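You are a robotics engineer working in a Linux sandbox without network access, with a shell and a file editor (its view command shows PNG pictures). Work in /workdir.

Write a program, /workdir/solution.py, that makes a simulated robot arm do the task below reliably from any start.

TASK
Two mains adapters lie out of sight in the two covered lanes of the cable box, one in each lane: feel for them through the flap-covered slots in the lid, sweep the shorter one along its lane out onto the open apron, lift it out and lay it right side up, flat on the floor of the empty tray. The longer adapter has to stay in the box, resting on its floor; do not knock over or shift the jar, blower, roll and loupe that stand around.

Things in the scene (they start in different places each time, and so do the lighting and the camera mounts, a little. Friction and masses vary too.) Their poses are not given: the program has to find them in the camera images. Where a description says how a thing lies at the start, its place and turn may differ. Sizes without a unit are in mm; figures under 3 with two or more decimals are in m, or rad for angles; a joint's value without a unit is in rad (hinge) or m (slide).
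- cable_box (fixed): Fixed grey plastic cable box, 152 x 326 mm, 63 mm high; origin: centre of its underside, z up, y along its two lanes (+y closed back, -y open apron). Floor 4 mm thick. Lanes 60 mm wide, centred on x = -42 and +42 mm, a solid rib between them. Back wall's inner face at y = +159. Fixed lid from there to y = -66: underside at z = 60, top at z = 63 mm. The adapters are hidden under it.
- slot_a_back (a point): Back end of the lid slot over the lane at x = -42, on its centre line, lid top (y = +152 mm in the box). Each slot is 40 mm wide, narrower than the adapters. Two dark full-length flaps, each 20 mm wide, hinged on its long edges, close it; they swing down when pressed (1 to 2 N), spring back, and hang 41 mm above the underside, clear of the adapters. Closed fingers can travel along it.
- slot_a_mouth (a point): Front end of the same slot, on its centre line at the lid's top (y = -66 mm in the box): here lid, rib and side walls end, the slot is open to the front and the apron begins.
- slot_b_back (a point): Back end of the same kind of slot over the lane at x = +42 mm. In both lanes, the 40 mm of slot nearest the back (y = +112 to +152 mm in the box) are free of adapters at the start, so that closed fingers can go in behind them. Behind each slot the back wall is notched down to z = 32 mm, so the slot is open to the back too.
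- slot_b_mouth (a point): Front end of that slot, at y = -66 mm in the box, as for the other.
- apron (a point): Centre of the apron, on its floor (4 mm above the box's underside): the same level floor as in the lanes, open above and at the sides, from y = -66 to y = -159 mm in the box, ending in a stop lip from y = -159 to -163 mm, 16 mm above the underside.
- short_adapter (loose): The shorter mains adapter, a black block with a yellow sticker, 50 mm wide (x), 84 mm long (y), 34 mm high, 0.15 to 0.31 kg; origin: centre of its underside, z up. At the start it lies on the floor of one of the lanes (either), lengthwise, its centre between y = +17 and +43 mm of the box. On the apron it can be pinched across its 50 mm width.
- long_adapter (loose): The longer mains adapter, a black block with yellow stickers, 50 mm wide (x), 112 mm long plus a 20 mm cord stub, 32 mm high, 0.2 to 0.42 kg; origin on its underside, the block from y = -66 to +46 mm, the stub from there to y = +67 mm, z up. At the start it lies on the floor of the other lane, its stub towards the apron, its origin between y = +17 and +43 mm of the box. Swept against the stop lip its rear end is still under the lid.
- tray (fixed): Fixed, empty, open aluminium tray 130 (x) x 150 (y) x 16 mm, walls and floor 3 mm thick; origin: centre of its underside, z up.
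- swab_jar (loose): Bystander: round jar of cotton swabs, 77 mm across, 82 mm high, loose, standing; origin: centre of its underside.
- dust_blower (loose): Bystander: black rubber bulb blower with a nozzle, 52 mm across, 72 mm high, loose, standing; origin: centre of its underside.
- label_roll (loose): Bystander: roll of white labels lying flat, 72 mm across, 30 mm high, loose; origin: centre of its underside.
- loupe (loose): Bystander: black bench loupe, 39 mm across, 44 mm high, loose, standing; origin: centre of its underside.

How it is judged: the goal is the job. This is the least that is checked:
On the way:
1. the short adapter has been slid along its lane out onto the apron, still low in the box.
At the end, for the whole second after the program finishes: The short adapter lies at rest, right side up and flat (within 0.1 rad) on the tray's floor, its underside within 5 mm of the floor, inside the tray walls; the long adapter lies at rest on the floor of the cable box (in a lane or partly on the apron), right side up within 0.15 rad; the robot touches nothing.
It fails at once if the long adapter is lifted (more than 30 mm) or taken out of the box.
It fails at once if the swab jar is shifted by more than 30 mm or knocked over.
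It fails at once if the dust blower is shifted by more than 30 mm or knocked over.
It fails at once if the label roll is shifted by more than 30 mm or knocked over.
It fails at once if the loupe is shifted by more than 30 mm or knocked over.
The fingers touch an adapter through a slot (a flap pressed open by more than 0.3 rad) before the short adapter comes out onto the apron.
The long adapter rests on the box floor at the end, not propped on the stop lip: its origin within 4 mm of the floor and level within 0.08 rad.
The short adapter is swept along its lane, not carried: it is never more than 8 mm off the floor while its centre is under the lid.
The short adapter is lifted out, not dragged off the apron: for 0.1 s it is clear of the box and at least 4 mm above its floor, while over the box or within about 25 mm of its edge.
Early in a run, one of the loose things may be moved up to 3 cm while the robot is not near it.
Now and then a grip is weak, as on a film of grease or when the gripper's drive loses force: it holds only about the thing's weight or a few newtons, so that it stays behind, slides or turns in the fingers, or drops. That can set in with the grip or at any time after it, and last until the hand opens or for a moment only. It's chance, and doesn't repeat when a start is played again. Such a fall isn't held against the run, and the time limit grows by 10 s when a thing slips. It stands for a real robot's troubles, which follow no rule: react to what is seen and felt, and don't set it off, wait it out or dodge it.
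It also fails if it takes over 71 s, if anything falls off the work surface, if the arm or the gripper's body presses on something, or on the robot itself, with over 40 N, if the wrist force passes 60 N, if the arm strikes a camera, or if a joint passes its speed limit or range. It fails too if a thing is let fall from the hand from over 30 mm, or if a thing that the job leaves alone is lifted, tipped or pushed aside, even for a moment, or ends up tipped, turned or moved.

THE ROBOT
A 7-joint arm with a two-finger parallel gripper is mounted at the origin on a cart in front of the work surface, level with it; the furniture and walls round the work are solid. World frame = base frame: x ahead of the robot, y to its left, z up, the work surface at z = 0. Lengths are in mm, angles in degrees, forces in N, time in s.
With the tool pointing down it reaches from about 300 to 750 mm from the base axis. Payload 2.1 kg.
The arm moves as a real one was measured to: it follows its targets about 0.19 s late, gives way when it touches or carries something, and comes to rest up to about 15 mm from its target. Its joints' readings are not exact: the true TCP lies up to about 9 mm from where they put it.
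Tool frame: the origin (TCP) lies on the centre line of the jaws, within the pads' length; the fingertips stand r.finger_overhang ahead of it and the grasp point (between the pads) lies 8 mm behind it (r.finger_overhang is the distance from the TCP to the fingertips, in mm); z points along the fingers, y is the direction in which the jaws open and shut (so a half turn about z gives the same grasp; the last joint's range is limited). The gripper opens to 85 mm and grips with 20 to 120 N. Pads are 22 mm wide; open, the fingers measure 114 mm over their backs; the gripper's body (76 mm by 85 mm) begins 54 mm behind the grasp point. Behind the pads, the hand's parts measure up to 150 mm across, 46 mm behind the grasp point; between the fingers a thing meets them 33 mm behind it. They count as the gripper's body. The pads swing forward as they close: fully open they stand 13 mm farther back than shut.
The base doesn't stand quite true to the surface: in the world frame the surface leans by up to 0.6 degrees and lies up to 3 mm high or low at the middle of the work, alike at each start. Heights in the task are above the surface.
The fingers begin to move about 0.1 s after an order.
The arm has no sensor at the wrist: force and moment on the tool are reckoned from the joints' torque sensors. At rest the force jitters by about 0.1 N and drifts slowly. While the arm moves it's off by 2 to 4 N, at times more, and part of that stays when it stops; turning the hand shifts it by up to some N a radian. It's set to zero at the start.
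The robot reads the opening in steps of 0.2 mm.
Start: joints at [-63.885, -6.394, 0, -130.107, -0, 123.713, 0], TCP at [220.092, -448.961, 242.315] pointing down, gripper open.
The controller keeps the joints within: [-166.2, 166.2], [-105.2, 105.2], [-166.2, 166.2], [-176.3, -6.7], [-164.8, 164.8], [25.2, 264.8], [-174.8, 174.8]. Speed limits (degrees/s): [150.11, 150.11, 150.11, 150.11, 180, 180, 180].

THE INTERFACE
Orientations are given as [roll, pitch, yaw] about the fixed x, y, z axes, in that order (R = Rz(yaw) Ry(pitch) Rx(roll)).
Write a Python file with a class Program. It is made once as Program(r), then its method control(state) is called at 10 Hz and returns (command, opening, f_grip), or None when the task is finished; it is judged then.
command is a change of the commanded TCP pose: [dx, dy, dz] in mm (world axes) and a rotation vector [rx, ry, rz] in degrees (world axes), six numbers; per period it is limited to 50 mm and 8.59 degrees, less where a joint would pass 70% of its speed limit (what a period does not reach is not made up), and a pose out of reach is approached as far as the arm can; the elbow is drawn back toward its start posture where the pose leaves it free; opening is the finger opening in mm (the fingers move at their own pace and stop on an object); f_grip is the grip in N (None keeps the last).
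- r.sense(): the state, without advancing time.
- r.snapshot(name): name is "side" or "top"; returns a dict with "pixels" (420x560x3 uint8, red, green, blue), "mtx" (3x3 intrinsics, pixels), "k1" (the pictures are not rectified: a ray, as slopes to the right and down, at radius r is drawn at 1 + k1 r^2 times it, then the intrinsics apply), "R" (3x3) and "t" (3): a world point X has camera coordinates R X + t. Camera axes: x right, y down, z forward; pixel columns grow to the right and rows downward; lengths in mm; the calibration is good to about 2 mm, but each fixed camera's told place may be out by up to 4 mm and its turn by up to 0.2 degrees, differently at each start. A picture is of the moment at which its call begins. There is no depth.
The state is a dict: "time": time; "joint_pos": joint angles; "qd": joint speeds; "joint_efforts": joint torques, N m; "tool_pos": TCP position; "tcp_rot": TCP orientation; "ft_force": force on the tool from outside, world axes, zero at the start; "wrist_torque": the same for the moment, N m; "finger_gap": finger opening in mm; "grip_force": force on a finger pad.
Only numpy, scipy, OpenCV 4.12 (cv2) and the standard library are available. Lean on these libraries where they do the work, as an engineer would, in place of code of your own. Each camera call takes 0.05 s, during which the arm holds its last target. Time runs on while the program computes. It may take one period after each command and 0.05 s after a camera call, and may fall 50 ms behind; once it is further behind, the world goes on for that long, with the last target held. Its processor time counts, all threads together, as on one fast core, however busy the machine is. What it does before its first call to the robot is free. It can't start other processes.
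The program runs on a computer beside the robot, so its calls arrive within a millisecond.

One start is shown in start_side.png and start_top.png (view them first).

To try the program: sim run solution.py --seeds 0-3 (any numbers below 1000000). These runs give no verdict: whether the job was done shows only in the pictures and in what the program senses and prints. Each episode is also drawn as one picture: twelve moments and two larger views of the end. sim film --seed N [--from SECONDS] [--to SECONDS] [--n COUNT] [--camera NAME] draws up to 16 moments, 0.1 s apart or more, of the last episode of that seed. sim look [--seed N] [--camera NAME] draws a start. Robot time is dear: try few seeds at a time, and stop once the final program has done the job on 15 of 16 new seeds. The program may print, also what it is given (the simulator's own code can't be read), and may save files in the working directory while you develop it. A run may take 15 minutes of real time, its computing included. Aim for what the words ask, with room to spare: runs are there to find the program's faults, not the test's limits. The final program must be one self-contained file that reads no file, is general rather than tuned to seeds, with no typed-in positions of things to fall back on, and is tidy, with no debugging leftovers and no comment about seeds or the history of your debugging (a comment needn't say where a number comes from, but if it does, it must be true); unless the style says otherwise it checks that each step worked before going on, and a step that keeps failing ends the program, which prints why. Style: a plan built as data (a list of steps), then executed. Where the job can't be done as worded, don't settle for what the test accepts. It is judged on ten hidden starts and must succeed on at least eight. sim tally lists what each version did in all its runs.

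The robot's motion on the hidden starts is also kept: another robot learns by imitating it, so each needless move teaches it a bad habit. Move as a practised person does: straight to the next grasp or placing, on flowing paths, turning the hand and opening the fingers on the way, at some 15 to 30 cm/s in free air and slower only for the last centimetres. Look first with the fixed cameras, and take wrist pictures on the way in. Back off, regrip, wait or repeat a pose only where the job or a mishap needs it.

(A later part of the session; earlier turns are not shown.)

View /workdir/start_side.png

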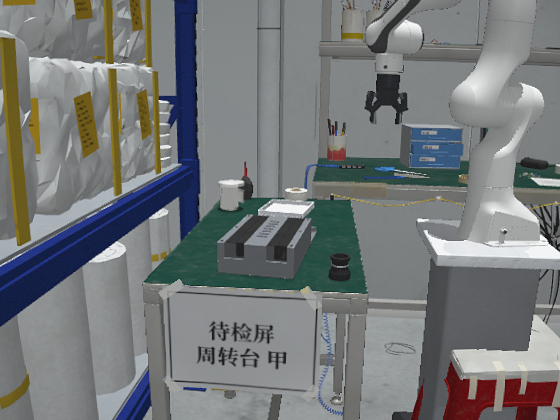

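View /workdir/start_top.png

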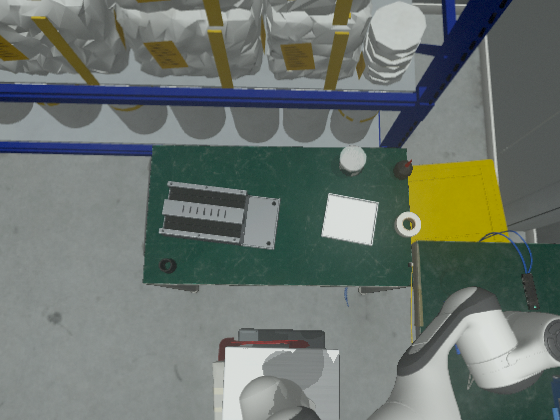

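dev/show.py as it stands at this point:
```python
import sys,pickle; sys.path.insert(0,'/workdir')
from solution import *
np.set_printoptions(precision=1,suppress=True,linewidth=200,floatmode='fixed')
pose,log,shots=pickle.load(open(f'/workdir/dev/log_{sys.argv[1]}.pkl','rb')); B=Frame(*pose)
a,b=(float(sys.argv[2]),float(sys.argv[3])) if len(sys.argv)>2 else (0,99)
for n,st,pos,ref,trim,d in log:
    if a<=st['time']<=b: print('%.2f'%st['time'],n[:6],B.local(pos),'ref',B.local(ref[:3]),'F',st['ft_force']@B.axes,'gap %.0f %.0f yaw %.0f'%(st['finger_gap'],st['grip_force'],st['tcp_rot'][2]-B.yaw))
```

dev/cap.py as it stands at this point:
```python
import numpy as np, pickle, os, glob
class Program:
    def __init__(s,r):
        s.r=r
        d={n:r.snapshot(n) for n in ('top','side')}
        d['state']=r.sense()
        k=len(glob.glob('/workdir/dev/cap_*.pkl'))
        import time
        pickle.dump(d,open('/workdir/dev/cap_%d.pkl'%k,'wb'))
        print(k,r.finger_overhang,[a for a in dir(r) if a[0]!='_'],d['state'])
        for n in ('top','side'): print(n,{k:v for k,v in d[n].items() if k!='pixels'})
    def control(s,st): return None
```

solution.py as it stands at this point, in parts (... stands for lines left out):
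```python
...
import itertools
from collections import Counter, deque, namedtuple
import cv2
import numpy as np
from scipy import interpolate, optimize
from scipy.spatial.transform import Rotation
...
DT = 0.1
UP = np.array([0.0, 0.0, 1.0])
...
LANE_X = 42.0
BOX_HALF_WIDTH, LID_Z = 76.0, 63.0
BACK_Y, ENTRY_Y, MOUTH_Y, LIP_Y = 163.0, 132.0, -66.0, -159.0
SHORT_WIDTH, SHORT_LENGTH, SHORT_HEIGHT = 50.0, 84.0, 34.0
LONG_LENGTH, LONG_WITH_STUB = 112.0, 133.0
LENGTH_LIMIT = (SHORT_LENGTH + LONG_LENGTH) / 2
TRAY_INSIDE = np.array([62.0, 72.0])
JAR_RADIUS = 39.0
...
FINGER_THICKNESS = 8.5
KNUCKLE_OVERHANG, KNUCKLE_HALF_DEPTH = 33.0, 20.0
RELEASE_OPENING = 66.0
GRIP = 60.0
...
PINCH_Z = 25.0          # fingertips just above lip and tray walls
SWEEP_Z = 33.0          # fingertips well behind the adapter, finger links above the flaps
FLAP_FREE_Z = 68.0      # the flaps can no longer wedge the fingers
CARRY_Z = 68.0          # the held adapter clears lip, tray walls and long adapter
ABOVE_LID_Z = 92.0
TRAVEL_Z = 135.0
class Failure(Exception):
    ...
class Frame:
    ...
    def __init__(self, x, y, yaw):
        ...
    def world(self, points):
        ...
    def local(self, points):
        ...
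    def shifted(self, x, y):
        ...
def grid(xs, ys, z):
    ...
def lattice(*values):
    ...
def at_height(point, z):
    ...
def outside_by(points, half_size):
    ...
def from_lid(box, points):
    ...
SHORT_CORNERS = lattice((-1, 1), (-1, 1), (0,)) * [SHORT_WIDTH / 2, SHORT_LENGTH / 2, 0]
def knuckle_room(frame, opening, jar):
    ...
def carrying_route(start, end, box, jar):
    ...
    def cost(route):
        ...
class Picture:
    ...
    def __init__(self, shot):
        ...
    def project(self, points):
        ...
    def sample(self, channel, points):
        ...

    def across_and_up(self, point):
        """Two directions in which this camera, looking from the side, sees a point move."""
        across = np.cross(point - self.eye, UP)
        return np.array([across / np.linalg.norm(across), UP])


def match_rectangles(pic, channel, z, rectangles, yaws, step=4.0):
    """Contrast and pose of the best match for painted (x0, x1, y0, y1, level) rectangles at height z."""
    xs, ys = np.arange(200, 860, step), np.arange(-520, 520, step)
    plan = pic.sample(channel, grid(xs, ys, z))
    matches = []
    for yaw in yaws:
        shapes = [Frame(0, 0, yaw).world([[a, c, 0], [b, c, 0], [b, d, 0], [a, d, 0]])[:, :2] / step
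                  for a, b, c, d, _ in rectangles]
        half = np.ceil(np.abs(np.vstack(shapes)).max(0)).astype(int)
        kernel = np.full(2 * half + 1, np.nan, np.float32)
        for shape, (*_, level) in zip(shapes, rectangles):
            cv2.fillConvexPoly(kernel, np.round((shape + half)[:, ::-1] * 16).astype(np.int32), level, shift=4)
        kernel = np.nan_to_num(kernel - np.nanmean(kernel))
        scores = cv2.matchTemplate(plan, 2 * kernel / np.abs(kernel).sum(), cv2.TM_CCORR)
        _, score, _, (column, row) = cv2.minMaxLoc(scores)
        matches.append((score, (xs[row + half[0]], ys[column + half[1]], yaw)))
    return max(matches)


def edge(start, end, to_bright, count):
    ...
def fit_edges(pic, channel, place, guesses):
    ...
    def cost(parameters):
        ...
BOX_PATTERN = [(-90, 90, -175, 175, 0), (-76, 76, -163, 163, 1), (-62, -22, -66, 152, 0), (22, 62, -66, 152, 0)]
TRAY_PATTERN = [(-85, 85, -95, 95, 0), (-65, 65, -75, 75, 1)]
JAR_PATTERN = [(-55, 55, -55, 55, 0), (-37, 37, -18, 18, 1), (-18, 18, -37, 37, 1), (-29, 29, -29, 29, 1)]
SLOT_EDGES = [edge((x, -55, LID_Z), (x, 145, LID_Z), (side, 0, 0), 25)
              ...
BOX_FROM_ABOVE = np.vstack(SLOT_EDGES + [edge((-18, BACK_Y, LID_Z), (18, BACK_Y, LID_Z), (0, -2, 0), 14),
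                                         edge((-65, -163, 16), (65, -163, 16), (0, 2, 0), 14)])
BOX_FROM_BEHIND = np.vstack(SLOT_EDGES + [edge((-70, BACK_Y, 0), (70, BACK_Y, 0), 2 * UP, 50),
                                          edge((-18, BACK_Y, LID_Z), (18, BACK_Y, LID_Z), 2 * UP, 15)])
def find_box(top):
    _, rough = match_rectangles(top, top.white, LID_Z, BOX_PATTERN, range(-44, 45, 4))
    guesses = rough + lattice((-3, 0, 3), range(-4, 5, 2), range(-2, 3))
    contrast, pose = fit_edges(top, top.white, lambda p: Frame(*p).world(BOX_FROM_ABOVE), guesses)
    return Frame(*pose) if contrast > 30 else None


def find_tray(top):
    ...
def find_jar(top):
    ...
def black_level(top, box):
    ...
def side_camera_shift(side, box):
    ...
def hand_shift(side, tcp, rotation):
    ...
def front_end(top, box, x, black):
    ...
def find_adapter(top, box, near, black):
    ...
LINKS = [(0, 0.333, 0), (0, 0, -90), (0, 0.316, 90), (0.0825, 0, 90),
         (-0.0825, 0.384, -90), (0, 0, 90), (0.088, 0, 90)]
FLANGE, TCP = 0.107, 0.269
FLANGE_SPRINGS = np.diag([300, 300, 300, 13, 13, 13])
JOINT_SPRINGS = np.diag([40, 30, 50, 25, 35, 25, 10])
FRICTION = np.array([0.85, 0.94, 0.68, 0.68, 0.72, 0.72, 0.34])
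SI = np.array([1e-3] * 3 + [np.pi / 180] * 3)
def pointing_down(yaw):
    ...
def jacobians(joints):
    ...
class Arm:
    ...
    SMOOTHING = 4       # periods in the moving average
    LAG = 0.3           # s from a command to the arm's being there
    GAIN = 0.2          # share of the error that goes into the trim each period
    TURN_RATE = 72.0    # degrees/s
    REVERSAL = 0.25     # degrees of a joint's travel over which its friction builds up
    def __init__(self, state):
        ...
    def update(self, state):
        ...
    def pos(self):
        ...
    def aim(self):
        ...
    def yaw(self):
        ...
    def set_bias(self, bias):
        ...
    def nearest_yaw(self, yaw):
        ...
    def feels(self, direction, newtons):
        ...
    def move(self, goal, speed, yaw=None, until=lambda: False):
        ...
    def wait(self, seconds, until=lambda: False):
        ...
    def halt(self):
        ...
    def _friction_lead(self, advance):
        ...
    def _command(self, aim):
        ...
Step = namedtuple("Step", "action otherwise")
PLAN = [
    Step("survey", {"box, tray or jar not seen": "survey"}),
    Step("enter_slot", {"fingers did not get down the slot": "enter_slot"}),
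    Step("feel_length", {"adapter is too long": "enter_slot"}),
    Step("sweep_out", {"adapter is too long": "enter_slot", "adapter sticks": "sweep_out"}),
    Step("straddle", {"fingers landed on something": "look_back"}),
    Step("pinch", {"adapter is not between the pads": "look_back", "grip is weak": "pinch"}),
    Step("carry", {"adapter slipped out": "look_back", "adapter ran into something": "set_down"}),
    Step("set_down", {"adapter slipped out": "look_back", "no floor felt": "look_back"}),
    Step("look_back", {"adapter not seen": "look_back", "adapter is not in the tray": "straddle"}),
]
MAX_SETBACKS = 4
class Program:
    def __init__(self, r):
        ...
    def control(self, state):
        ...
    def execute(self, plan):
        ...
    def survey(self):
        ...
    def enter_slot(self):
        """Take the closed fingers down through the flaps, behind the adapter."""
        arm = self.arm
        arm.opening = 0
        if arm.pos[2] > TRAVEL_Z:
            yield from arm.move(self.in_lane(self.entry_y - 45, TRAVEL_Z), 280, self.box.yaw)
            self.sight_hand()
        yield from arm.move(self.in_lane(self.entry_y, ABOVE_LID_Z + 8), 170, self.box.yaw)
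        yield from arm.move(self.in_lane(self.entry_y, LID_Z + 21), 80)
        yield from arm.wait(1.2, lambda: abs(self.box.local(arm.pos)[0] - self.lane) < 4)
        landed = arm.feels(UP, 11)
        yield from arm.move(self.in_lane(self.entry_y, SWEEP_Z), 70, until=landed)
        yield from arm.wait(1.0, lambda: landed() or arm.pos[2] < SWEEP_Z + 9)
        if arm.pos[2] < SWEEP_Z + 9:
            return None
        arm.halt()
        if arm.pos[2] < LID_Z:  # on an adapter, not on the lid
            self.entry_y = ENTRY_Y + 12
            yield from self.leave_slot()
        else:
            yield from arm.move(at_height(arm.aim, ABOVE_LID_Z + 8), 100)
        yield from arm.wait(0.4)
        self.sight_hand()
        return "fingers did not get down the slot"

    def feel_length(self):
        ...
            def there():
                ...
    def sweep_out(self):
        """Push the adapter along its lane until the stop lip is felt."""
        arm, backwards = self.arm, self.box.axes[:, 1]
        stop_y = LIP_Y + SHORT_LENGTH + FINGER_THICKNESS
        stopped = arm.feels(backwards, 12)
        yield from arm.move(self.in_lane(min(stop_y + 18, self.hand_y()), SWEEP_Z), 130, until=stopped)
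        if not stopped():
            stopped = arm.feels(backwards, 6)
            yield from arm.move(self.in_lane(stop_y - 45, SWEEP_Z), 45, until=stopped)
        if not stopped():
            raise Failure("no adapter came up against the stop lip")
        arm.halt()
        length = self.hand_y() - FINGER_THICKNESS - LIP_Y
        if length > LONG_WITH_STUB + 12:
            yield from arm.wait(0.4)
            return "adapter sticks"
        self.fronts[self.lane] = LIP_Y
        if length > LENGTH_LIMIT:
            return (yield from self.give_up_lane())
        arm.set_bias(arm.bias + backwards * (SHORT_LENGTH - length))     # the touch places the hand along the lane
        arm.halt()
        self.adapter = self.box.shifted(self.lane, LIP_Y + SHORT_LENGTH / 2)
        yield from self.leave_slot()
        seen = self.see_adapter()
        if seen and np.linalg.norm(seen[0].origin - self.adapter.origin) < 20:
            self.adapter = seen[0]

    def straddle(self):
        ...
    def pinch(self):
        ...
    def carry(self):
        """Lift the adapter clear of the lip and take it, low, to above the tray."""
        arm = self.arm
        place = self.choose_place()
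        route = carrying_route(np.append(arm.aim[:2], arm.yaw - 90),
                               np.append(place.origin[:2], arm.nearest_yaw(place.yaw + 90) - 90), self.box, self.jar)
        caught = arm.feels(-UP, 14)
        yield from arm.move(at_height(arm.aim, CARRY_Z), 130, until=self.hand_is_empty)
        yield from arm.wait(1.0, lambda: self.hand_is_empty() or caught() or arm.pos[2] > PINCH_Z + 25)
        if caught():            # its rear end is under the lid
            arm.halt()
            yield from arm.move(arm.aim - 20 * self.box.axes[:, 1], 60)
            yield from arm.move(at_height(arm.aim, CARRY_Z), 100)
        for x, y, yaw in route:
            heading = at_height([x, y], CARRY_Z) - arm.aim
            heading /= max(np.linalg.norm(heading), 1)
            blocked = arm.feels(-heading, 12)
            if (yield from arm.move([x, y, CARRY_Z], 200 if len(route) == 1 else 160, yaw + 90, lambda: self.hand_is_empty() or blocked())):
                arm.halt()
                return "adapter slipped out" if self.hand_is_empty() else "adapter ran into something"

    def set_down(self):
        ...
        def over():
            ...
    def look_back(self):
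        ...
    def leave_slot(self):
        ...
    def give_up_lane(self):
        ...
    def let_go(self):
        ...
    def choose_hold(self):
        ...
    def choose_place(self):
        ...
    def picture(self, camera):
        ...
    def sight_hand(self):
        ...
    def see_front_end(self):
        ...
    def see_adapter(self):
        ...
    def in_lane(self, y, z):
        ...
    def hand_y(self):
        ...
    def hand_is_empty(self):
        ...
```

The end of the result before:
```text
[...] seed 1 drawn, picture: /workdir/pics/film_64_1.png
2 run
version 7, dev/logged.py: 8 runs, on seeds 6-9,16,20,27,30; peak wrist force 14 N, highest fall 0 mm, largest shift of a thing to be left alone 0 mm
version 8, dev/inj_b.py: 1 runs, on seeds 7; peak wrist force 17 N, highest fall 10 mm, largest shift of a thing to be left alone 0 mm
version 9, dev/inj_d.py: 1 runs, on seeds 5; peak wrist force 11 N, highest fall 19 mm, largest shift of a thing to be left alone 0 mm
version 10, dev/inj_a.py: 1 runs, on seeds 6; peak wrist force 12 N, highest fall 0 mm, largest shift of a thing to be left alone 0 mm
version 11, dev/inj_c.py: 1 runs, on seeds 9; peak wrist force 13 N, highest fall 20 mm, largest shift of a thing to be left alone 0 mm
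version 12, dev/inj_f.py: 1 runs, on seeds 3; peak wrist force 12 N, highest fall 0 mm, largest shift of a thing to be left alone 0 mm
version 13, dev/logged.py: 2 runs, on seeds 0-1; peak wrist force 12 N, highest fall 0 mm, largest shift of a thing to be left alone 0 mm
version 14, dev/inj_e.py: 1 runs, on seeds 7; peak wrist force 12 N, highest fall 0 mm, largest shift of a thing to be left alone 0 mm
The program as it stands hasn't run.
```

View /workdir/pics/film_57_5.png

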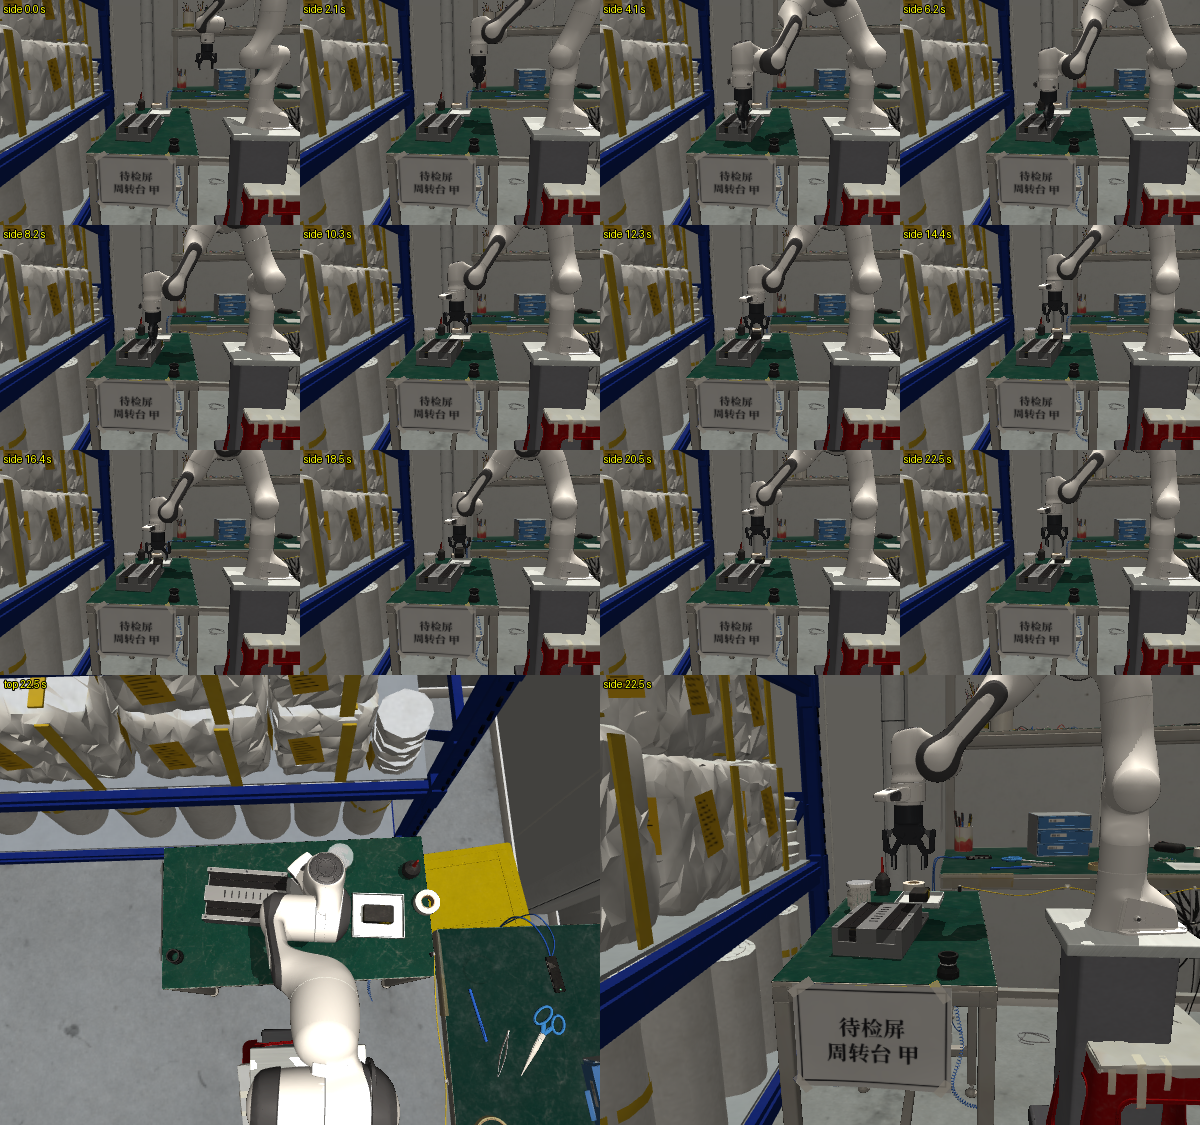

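```bash
cd /workdir; python3 dev/show.py 610_59 10.6 13.4; cat > dev/stat.py <<'E'
import sys,pickle,glob; sys.path.insert(0,'/workdir')
from solution import *
np.set_printoptions(precision=1,suppress=True,linewidth=200)
for f in sorted(glob.glob('dev/log_*')):
  pose,log,shots=pickle.load(open(f,'rb')); B=Frame(*pose); P=B.local(np.array([l[2] for l in log])); N=[l[0] for l in log]; F=np.array([l[1]['ft_force'] for l in log])
  e=[[round(float(P[k+i,0]-42*np.sign(P[k,0])),1) for i in(0,1,2)] for k in range(1,len(P)-3) if N[k]=='enter_slot' and P[k-1,2]>76>=P[k,2]]
  z=np.array([P[k,2] for k in range(1,len(P)) if N[k] in('feel_length','sweep_out') and P[k,1]<P[k-1,1]-2 and P[k,2]<55])
  print(f,e,'z',z.min().round(1),z.max().round(1),'Fz dip',max(F[k,2]-F[max(k-8,0),2] for k in range(len(P)) if N[k]=='enter_slot').round(1))
E
python3 dev/stat.py
```

```text
10.63 sweep_ [38.0  9.8 45.8] ref [42.0 52.6 66.6] F [-0.3 -5.0 -2.7] gap 0 3 yaw -0
10.73 sweep_ [38.3 21.0 51.1] ref [42.0 65.1 75.5] F [-1.1 -5.7 -3.9] gap 0 3 yaw -0
10.83 sweep_ [38.3 32.5 56.8] ref [42.0 74.4 83.0] F [-1.2 -3.4 -2.7] gap 0 3 yaw -0
10.93 sweep_ [38.9 45.4 64.2] ref [42.0 80.4 89.0] F [-0.6 -0.1 -1.1] gap 0 0 yaw -0
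11.03 enter_ [40.8 62.4 75.3] ref [38.5 85.4 92.3] F [-1.4  0.2 -0.3] gap 0 0 yaw -0
11.13 enter_ [40.9 77.3 86.4] ref [31.5 89.4 93.0] F [-1.1  1.5  0.1] gap 0 0 yaw 0
11.23 enter_ [39.1 86.5 94.1] ref [21.0 95.5 94.0] F [-1.9  0.7 -0.3] gap 0 0 yaw 0
11.33 enter_ [36.8 91.5 97.5] ref [  7.0 103.6  95.3] F [ 0.5 -0.7  0.3] gap 0 0 yaw 0
11.43 enter_ [31.4 94.4 97.2] ref [ -7.0 111.7  96.7] F [ 0.0 -0.9  0.6] gap 0 0 yaw 0
11.53 enter_ [22.7 98.9 95.5] ref [-21.0 119.8  98.0] F [ 0.1 -0.6 -0.2] gap 0 0 yaw -0
11.63 enter_ [ 10.9 106.3  94.3] ref [-31.5 125.9  97.0] F [0.1 0.0 0.6] gap 0 0 yaw -0
11.73 enter_ [ -3.1 115.4  94.3] ref [-38.5 130.0  93.7] F [-0.4 -0.0 -0.1] gap 0 0 yaw -0
11.83 enter_ [-17.2 124.1  95.3] ref [-42.0 132.0  90.0] F [-1.4  0.2 -1.3] gap 0 0 yaw -0
11.93 enter_ [-29.4 130.3  95.7] ref [-42.0 132.0  86.0] F [-1.6  0.4  0.2] gap 0 0 yaw 0
12.03 enter_ [-38.1 133.0  94.4] ref [-42.0 132.0  82.2] F [-0.8  0.6  0.1] gap 0 0 yaw 0
12.13 enter_ [-42.4 133.0  90.9] ref [-42.0 132.0  78.5] F [-0.3  1.5  0.3] gap 0 0 yaw 0
12.23 enter_ [-44.9 131.6  86.7] ref [-42.0 132.0  73.1] F [0.3 0.4 0.1] gap 0 0 yaw 0
12.33 enter_ [-46.4 130.9  83.0] ref [-42.0 132.0  65.8] F [-1.2  0.6  0.8] gap 0 0 yaw 0
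12.43 enter_ [-46.8 130.7  79.2] ref [-42.0 132.0  58.5] F [-2.1  0.8  0.9] gap 0 0 yaw 0
12.53 enter_ [-46.6 130.6  74.3] ref [-42.0 132.0  51.2] F [-2.3  0.3  6.3] gap -0 3 yaw 0
12.63 enter_ [-46.3 130.6  72.2] ref [-42.0 132.0  43.9] F [-3.4  0.8  8.6] gap -0 3 yaw 0
12.73 enter_ [-45.9 130.6  70.7] ref [-45.9 130.6  73.2] F [-4.1  0.8 11.6] gap 0 5 yaw 0
12.83 enter_ [-44.9 130.7  68.4] ref [-45.9 130.6  78.1] F [-1.1  1.5  8.1] gap -0 4 yaw -0
12.93 enter_ [-44.3 130.6  69.1] ref [-45.9 130.6  85.4] F [-0.4  2.0  0.0] gap -0 1 yaw -0
13.03 enter_ [-44.8 129.2  72.9] ref [-45.9 130.6  92.7] F [-1.9  1.1 -0.3] gap 0 0 yaw -0
13.13 enter_ [-45.3 127.9  78.5] ref [-45.9 130.6  97.6] F [-1.4 -0.2 -0.1] gap 0 0 yaw -0
13.23 enter_ [-45.6 127.4  86.0] ref [-45.9 130.6 100.0] F [-1.3  0.7 -1.3] gap 0 0 yaw -0
13.33 enter_ [-45.8 127.2  93.7] ref [-45.9 130.6 100.0] F [-2.1  0.3 -0.8] gap 0 0 yaw -0
dev/log_460_135.pkl [[-0.8, 0.7, 2.3]] z 30.2 33.4 Fz dip 4.9
dev/log_496_73.pkl [[-5.5, -4.6, -3.6], [0.3, 0.5, 0.7]] z 29.7 35.1 Fz dip 5.7
dev/log_511_149.pkl [[1.3, 2.7, 4.2], [0.8, 0.8, 1.3]] z 28.7 34.0 Fz dip 5.9
dev/log_525_166.pkl [[1.1, 1.4, 2.8], [0.5, 0.4, 0.5]] z 29.5 33.6 Fz dip 4.3
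dev/log_527_123.pkl [[0.5, 1.1, 2.7], [2.2, 2.2, 3.0]] z 29.0 33.6 Fz dip 5.0
dev/log_530_211.pkl [[0.9, 1.1, 2.3]] z 29.7 33.8 Fz dip 4.9
dev/log_552_64.pkl [[0.5, 1.0, 2.5], [-0.4, -0.2, 0.8]] z 29.8 33.4 Fz dip 5.2
dev/log_556_200.pkl [[0.3, 0.8, 2.3], [0.5, 0.4, 0.8]] z 29.5 33.8 Fz dip 5.6
dev/log_559_195.pkl [[1.3, 2.0, 3.5], [0.6, 0.6, 0.7]] z 29.7 34.1 Fz dip 5.9
dev/log_561_112.pkl [[1.3, 1.6, 3.0]] z 29.7 33.9 Fz dip 4.8
dev/log_587_57.pkl [[0.5, 1.0, 2.4]] z 29.8 33.8 Fz dip 5.0
dev/log_602_141.pkl [[0.3, 0.8, 2.2]] z 29.8 33.8 Fz dip 4.3
dev/log_610_59.pkl [[0.5, 0.7, 1.9], [-0.5, -0.4, 0.7], [-4.6, -4.3, -3.9], [-0.2, 0.4, 1.2]] z 28.7 34.2 Fz dip 11.5
dev/log_612_3.pkl [[0.8, 1.2, 2.6]] z 29.8 33.9 Fz dip 4.8
```

```bash
cd /workdir; python3 - <<'E'
s=open('solution.py').read()
def rep(a,b):
    global s
    assert s.count(a)==1,a
    s=s.replace(a,b)
rep("landed = arm.feels(UP, 11)","landed = arm.feels(UP, 16)")
rep('''        for x, y, yaw in route:
''','''        speed = 200 if len(route) == 1 else 160
        for x, y, yaw in route:
''')
rep("200 if len(route) == 1 else 160, yaw + 90","speed, yaw + 90")
rep('''        arm.set_bias(arm.bias + backwards * (SHORT_LENGTH - length))     # the touch places the hand along the lane
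''','''        # The touch also tells where along the lane the hand really is.
        arm.set_bias(arm.bias + backwards * (SHORT_LENGTH - length))
''')
open('solution.py','w').write(s)
E
awk 'length>120' solution.py; python3 -m pyflakes solution.py 2>&1 | head -3; sim run solution.py --seeds 100-107
```

```text
seed 100: ran (17.68 s, 0.08 s of it while the program computed)
  peaks (forces smoothed over 0.04 s; joint_speed as a share of its limit): {'wrist_N': 12.21, 'joint_speed': 0.33}
  printed:
    Done: the short adapter lies in the tray.
seed 101: ran (21.33 s, 0.08 s of it while the program computed)
  peaks (forces smoothed over 0.04 s; joint_speed as a share of its limit): {'wrist_N': 11.95, 'joint_speed': 0.47}
  printed:
    6.2 s, feel_length: adapter is too long
    Done: the short adapter lies in the tray.
seed 102: ran (21.44 s, 0.09 s of it while the program computed)
  peaks (forces smoothed over 0.04 s; joint_speed as a share of its limit): {'wrist_N': 10.86, 'joint_speed': 0.33}
  printed:
    6.8 s, feel_length: adapter is too long
    Done: the short adapter lies in the tray.
seed 103: ran (21.38 s, 0.08 s of it while the program computed)
  peaks (forces smoothed over 0.04 s; joint_speed as a share of its limit): {'wrist_N': 10.02, 'joint_speed': 0.29}
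  printed:
    7.1 s, feel_length: adapter is too long
    Done: the short adapter lies in the tray.
seed 104: ran (22.13 s, 0.08 s of it while the program computed)
  peaks (forces smoothed over 0.04 s; joint_speed as a share of its limit): {'wrist_N': 12.25, 'joint_speed': 0.46}
  printed:
    6.4 s, feel_length: adapter is too long
    Done: the short adapter lies in the tray.
seed 105: ran (21.18 s, 0.08 s of it while the program computed)
  peaks (forces smoothed over 0.04 s; joint_speed as a share of its limit): {'wrist_N': 10.79, 'joint_speed': 0.48}
  printed:
    6.9 s, feel_length: adapter is too long
    Done: the short adapter lies in the tray.
seed 106: ran (20.43 s, 0.08 s of it while the program computed)
  peaks (forces smoothed over 0.04 s; joint_speed as a share of its limit): {'wrist_N': 11.17, 'joint_speed': 0.33}
  printed:
    6.5 s, feel_length: adapter is too long
    Done: the short adapter lies in the tray.
seed 107: ran (21.92 s, 0.07 s of it while the program computed)
  peaks (forces smoothed over 0.04 s; joint_speed as a share of its limit): {'wrist_N': 13.4, 'joint_speed': 0.45}
  printed:
    6.9 s, feel_length: adapter is too long
    Done: the short adapter lies in the tray.
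seed 100 drawn, picture: /workdir/pics/film_72_100.png
seed 101 drawn, picture: /workdir/pics/film_72_101.png
seed 102 drawn, picture: /workdir/pics/film_72_102.png
seed 103 drawn, picture: /workdir/pics/film_72_103.png
seed 104 drawn, picture: /workdir/pics/film_72_104.png
seed 105 drawn, picture: /workdir/pics/film_72_105.png
seed 106 drawn, picture: /workdir/pics/film_72_106.png
seed 107 drawn, picture: /workdir/pics/film_72_107.png
8 run
```

```bash
cd /workdir; sim run solution.py --seeds 108-115 | grep -v drawn; sim tally | tail -2; python3 - <<'E'
import cv2,glob,numpy as np
T=[]
for s in range(100,116):
    im=cv2.imread(glob.glob(f'pics/film_*_{s}.png')[0]); h=im.shape[0]-450
    a=im[h+140:h+330,140:470]; b=im[h+150:h+340,780:1010]
    t=cv2.resize(np.hstack([a,b]),None,fx=1.15,fy=1.15,interpolation=cv2.INTER_CUBIC); cv2.putText(t,str(s),(3,20),0,.7,(0,0,255),2); T.append(t)
T+=[T[0]*0]*2
cv2.imwrite('dev/m.png',np.vstack([np.hstack(T[i:i+3]) for i in range(0,18,3)]))
E
```

View /workdir/dev/m.png

```text
seed 108: ran (21.13 s, 0.08 s of it while the program computed)
  peaks (forces smoothed over 0.04 s; joint_speed as a share of its limit): {'wrist_N': 11.85, 'joint_speed': 0.32}
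  printed:
    6.6 s, feel_length: adapter is too long
    Done: the short adapter lies in the tray.
seed 109: ran (17.88 s, 0.08 s of it while the program computed)
  peaks (forces smoothed over 0.04 s; joint_speed as a share of its limit): {'wrist_N': 10.4, 'joint_speed': 0.49}
  printed:
    Done: the short adapter lies in the tray.
seed 110: ran (18.28 s, 0.08 s of it while the program computed)
  peaks (forces smoothed over 0.04 s; joint_speed as a share of its limit): {'wrist_N': 11.06, 'joint_speed': 0.49}
  printed:
    Done: the short adapter lies in the tray.
seed 111: ran (3.16 s, 0.26 s of it while the program computed)
  peaks (forces smoothed over 0.04 s; joint_speed as a share of its limit): {'wrist_N': 0.05, 'joint_speed': 0.0}
  printed:
    0.5 s, survey: box, tray or jar not seen
    0.9 s, survey: box, tray or jar not seen
    1.4 s, survey: box, tray or jar not seen
    1.9 s, survey: box, tray or jar not seen
    Stopped: survey keeps failing, box, tray or jar not seen.
seed 112: ran (17.78 s, 0.08 s of it while the program computed)
  peaks (forces smoothed over 0.04 s; joint_speed as a share of its limit): {'wrist_N': 11.86, 'joint_speed': 0.5}
  printed:
    Done: the short adapter lies in the tray.
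seed 113: ran (21.98 s, 0.08 s of it while the program computed)
  peaks (forces smoothed over 0.04 s; joint_speed as a share of its limit): {'wrist_N': 8.89, 'joint_speed': 0.32}
  printed:
    7.2 s, feel_length: adapter is too long
    Done: the short adapter lies in the tray.
seed 114: ran (17.28 s, 0.08 s of it while the program computed)
  peaks (forces smoothed over 0.04 s; joint_speed as a share of its limit): {'wrist_N': 11.03, 'joint_speed': 0.33}
  printed:
    Done: the short adapter lies in the tray.
seed 115: ran (20.88 s, 0.08 s of it while the program computed)
  peaks (forces smoothed over 0.04 s; joint_speed as a share of its limit): {'wrist_N': 11.89, 'joint_speed': 0.48}
  printed:
    6.6 s, feel_length: adapter is too long
    Done: the short adapter lies in the tray.
8 run
version 14, dev/inj_e.py: 1 runs, on seeds 7; peak wrist force 12 N, highest fall 0 mm, largest shift of a thing to be left alone 0 mm
version 15, solution.py as it stands: 16 runs, on seeds 100-115; peak wrist force 13 N, highest fall 0 mm, largest shift of a thing to be left alone 0 mm
```

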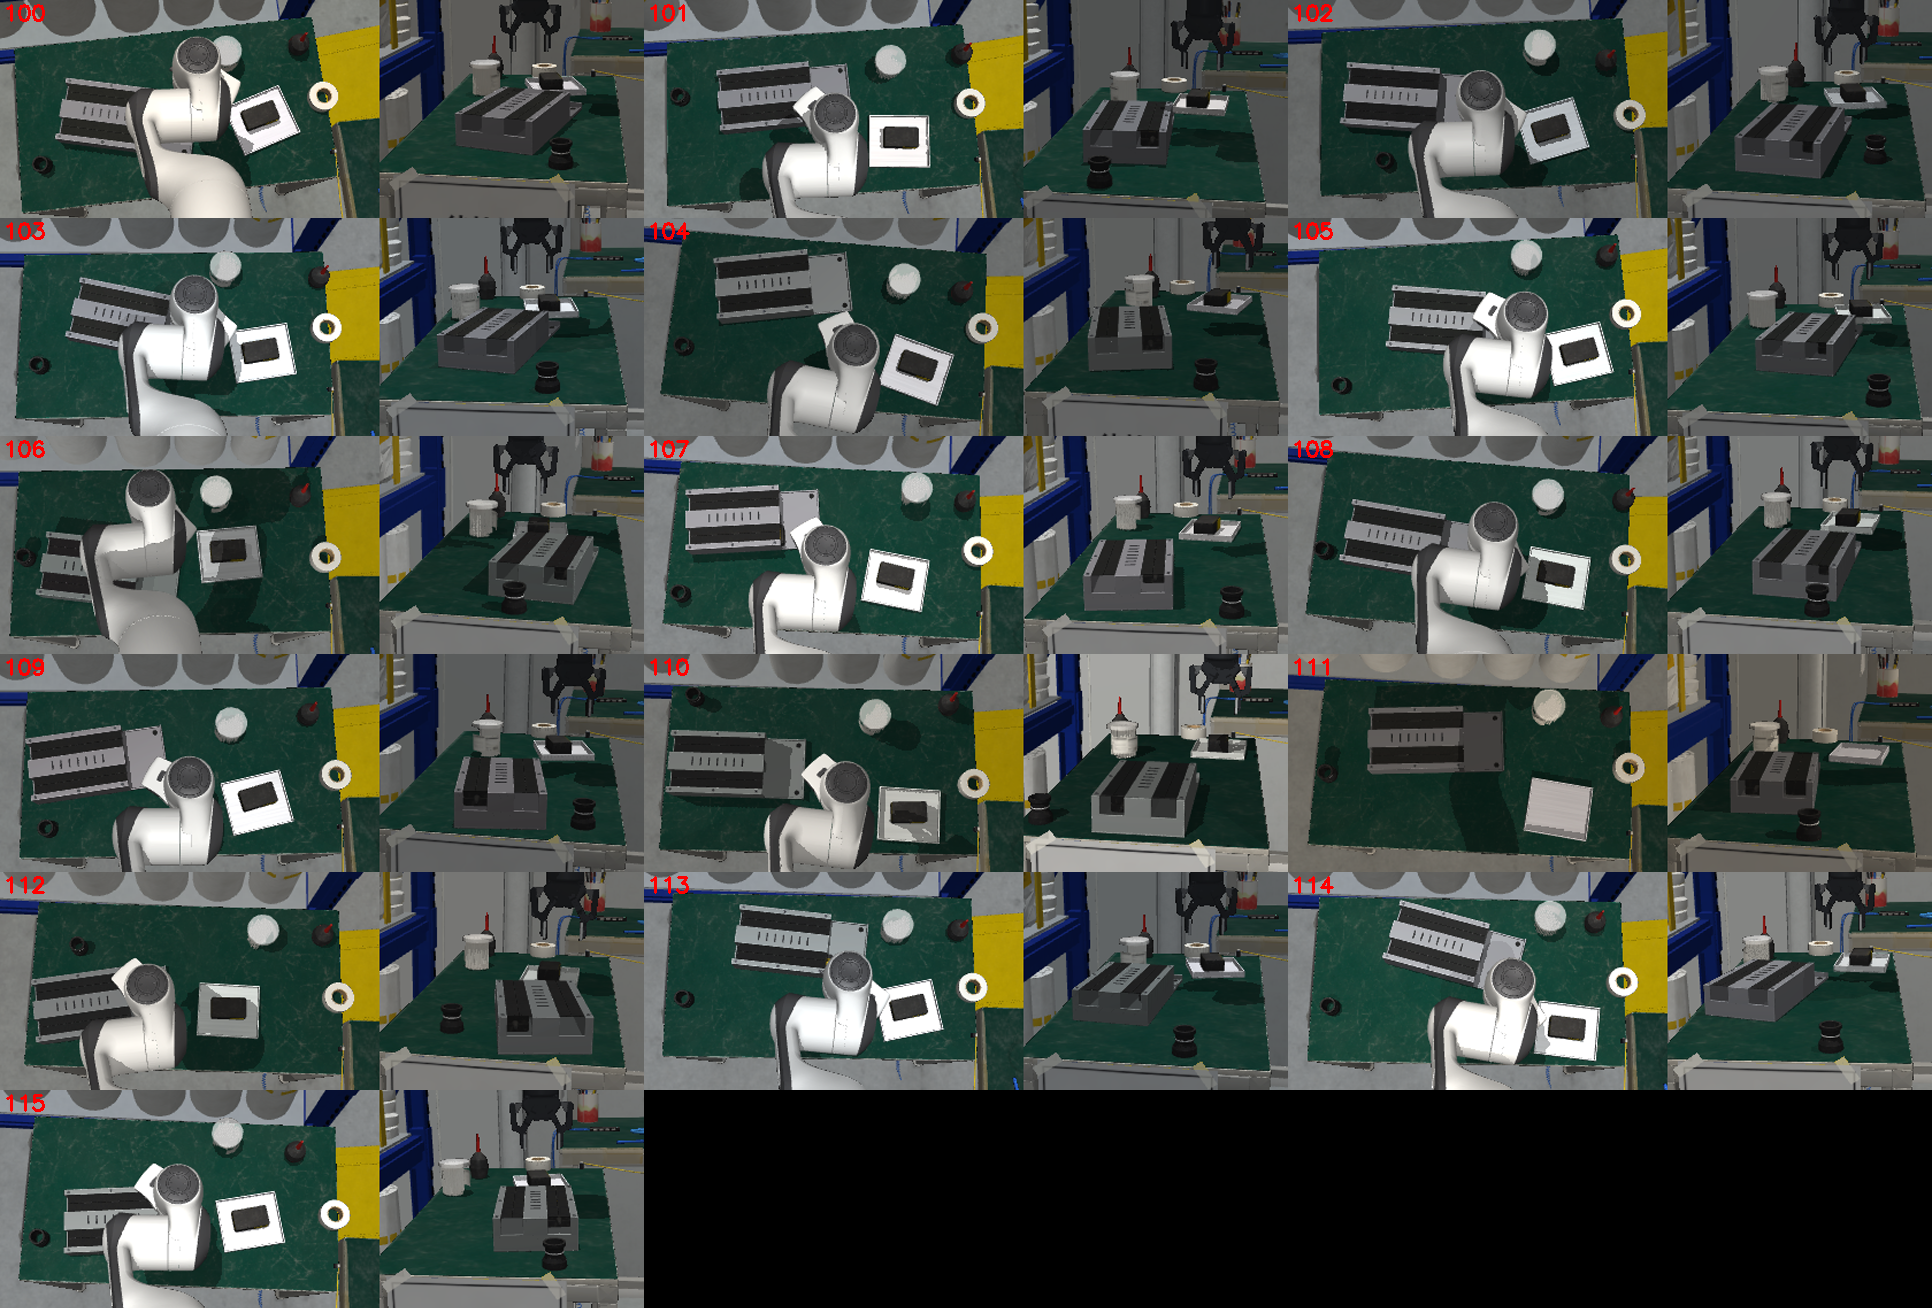

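```bash
cd /workdir; sim run dev/cap.py --seeds 111-111 >/dev/null; mkdir -p dev/looks; for s in $(seq 200 259); do sim look --seed $s --camera top | awk '{print $2}' | xargs -I{} mv {} dev/looks/$s.png; done; cat > dev/dim.py <<'E'
import sys,pickle,glob; sys.path.insert(0,'/workdir')
import solution as S
from solution import *
np.set_printoptions(precision=0,suppress=True,linewidth=200)
rec=[]
for fn in ('fit_edges','match_rectangles'):
    def w(*a,f=getattr(S,fn),**k): r=f(*a,**k); rec.append(r); return r
    setattr(S,fn,w)
def rep(n,top,side=None,st=None):
    rec.clear(); top=Picture(top); find_box(top); B=Frame(*rec[1][1]); find_tray(top); find_jar(top)
    if side: side=Picture(side); side_camera_shift(side,B); hand_shift(side,st['tool_pos'],Rotation.from_euler('xyz',st['tcp_rot'],degrees=True))
    ap=top.sample(top.white,B.world(grid(np.arange(-45,46,5),np.arange(-150,-72,3),4)))
    return (round(rec[1][0]),n,'contrasts',np.array([r[0] for r in rec[1:]]),'black',round(black_level(top,B)),'apron min',round(np.percentile(ap,3)),[np.array(r[1]) for r in rec[1:]])
d=pickle.load(open('dev/cap_36.pkl','rb')); print(*rep(111,d['top'],d['side'],d['state']))
R=[rep(f[-7:-4],dict(d['top'],pixels=cv2.resize(cv2.imread(f),(560,420))[...,::-1])) for f in glob.glob('dev/looks/*')]
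for r in sorted(R,key=lambda r:r[:2])[:12]: print(*r)
print('min contrasts',np.min([r[3] for r in R],0),'apron<black',sum(r[7]<r[5] for r in R),len(R))
E
python3 dev/dim.py
```

```text
3 111 contrasts [  3. 113. 120.  10.  47.] black 55 apron min 167 [array([ 510., -106.,  -42.]), array([ 436., -196.,   -5.]), array([ 672., -156.,    0.]), array([-16.,  -7.]), array([-2.,  2.])]
5 206 contrasts [ 5. 83. 99.] black 70 apron min 219 [array([557., -38., -17.]), array([ 532., -152.,   20.]), array([696., -72.,   0.])]
5 234 contrasts [  5. 115. 120.] black 51 apron min 173 [array([471., -28.,  21.]), array([ 520., -136.,  -10.]), array([ 692., -128.,    0.])]
5 250 contrasts [  5.  93. 138.] black 59 apron min 218 [array([507., -88., -28.]), array([ 456., -196.,   15.]), array([ 700., -132.,    0.])]
6 223 contrasts [  6. 111. 143.] black 52 apron min 224 [array([463., -93.,  41.]), array([ 548., -180.,   10.]), array([652., -64.,   0.])]
9 203 contrasts [  9. 114. 153.] black 53 apron min 170 [array([562.,  30.,  30.]), array([624., -84., -10.]), array([ 576., -228.,    0.])]
47 257 contrasts [ 47. 101. 127.] black 70 apron min 134 [array([555.,  74.,  20.]), array([ 436., -160.,    5.]), array([ 700., -192.,    0.])]
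48 212 contrasts [ 48.  87. 109.] black 74 apron min 137 [array([600.,  82.,  -1.]), array([ 480., -204.,  -10.]), array([ 688., -140.,    0.])]
49 220 contrasts [ 49.  76. 126.] black 80 apron min 73 [array([576.,  35.,  18.]), array([440., -92.,  15.]), array([ 604., -224.,    0.])]
49 221 contrasts [ 49.  80. 121.] black 72 apron min 131 [array([561.,  58.,  11.]), array([ 464., -244.,   15.]), array([ 668., -164.,    0.])]
53 224 contrasts [ 53.  74. 102.] black 73 apron min 144 [array([581., 135., -12.]), array([ 504., -192.,    5.]), array([ 668., -160.,    0.])]
53 249 contrasts [ 53.  89. 109.] black 76 apron min 89 [array([521., 135.,  -2.]), array([ 472., -148.,  -10.]), array([688., -84.,   0.])]
54 201 contrasts [ 54. 107. 122.] black 70 apron min 162 [array([570.,  79.,   9.]), array([ 436., -184.,   -5.]), array([ 656., -172.,    0.])]
min contrasts [ 5. 74. 92.] apron<black 2 60
```

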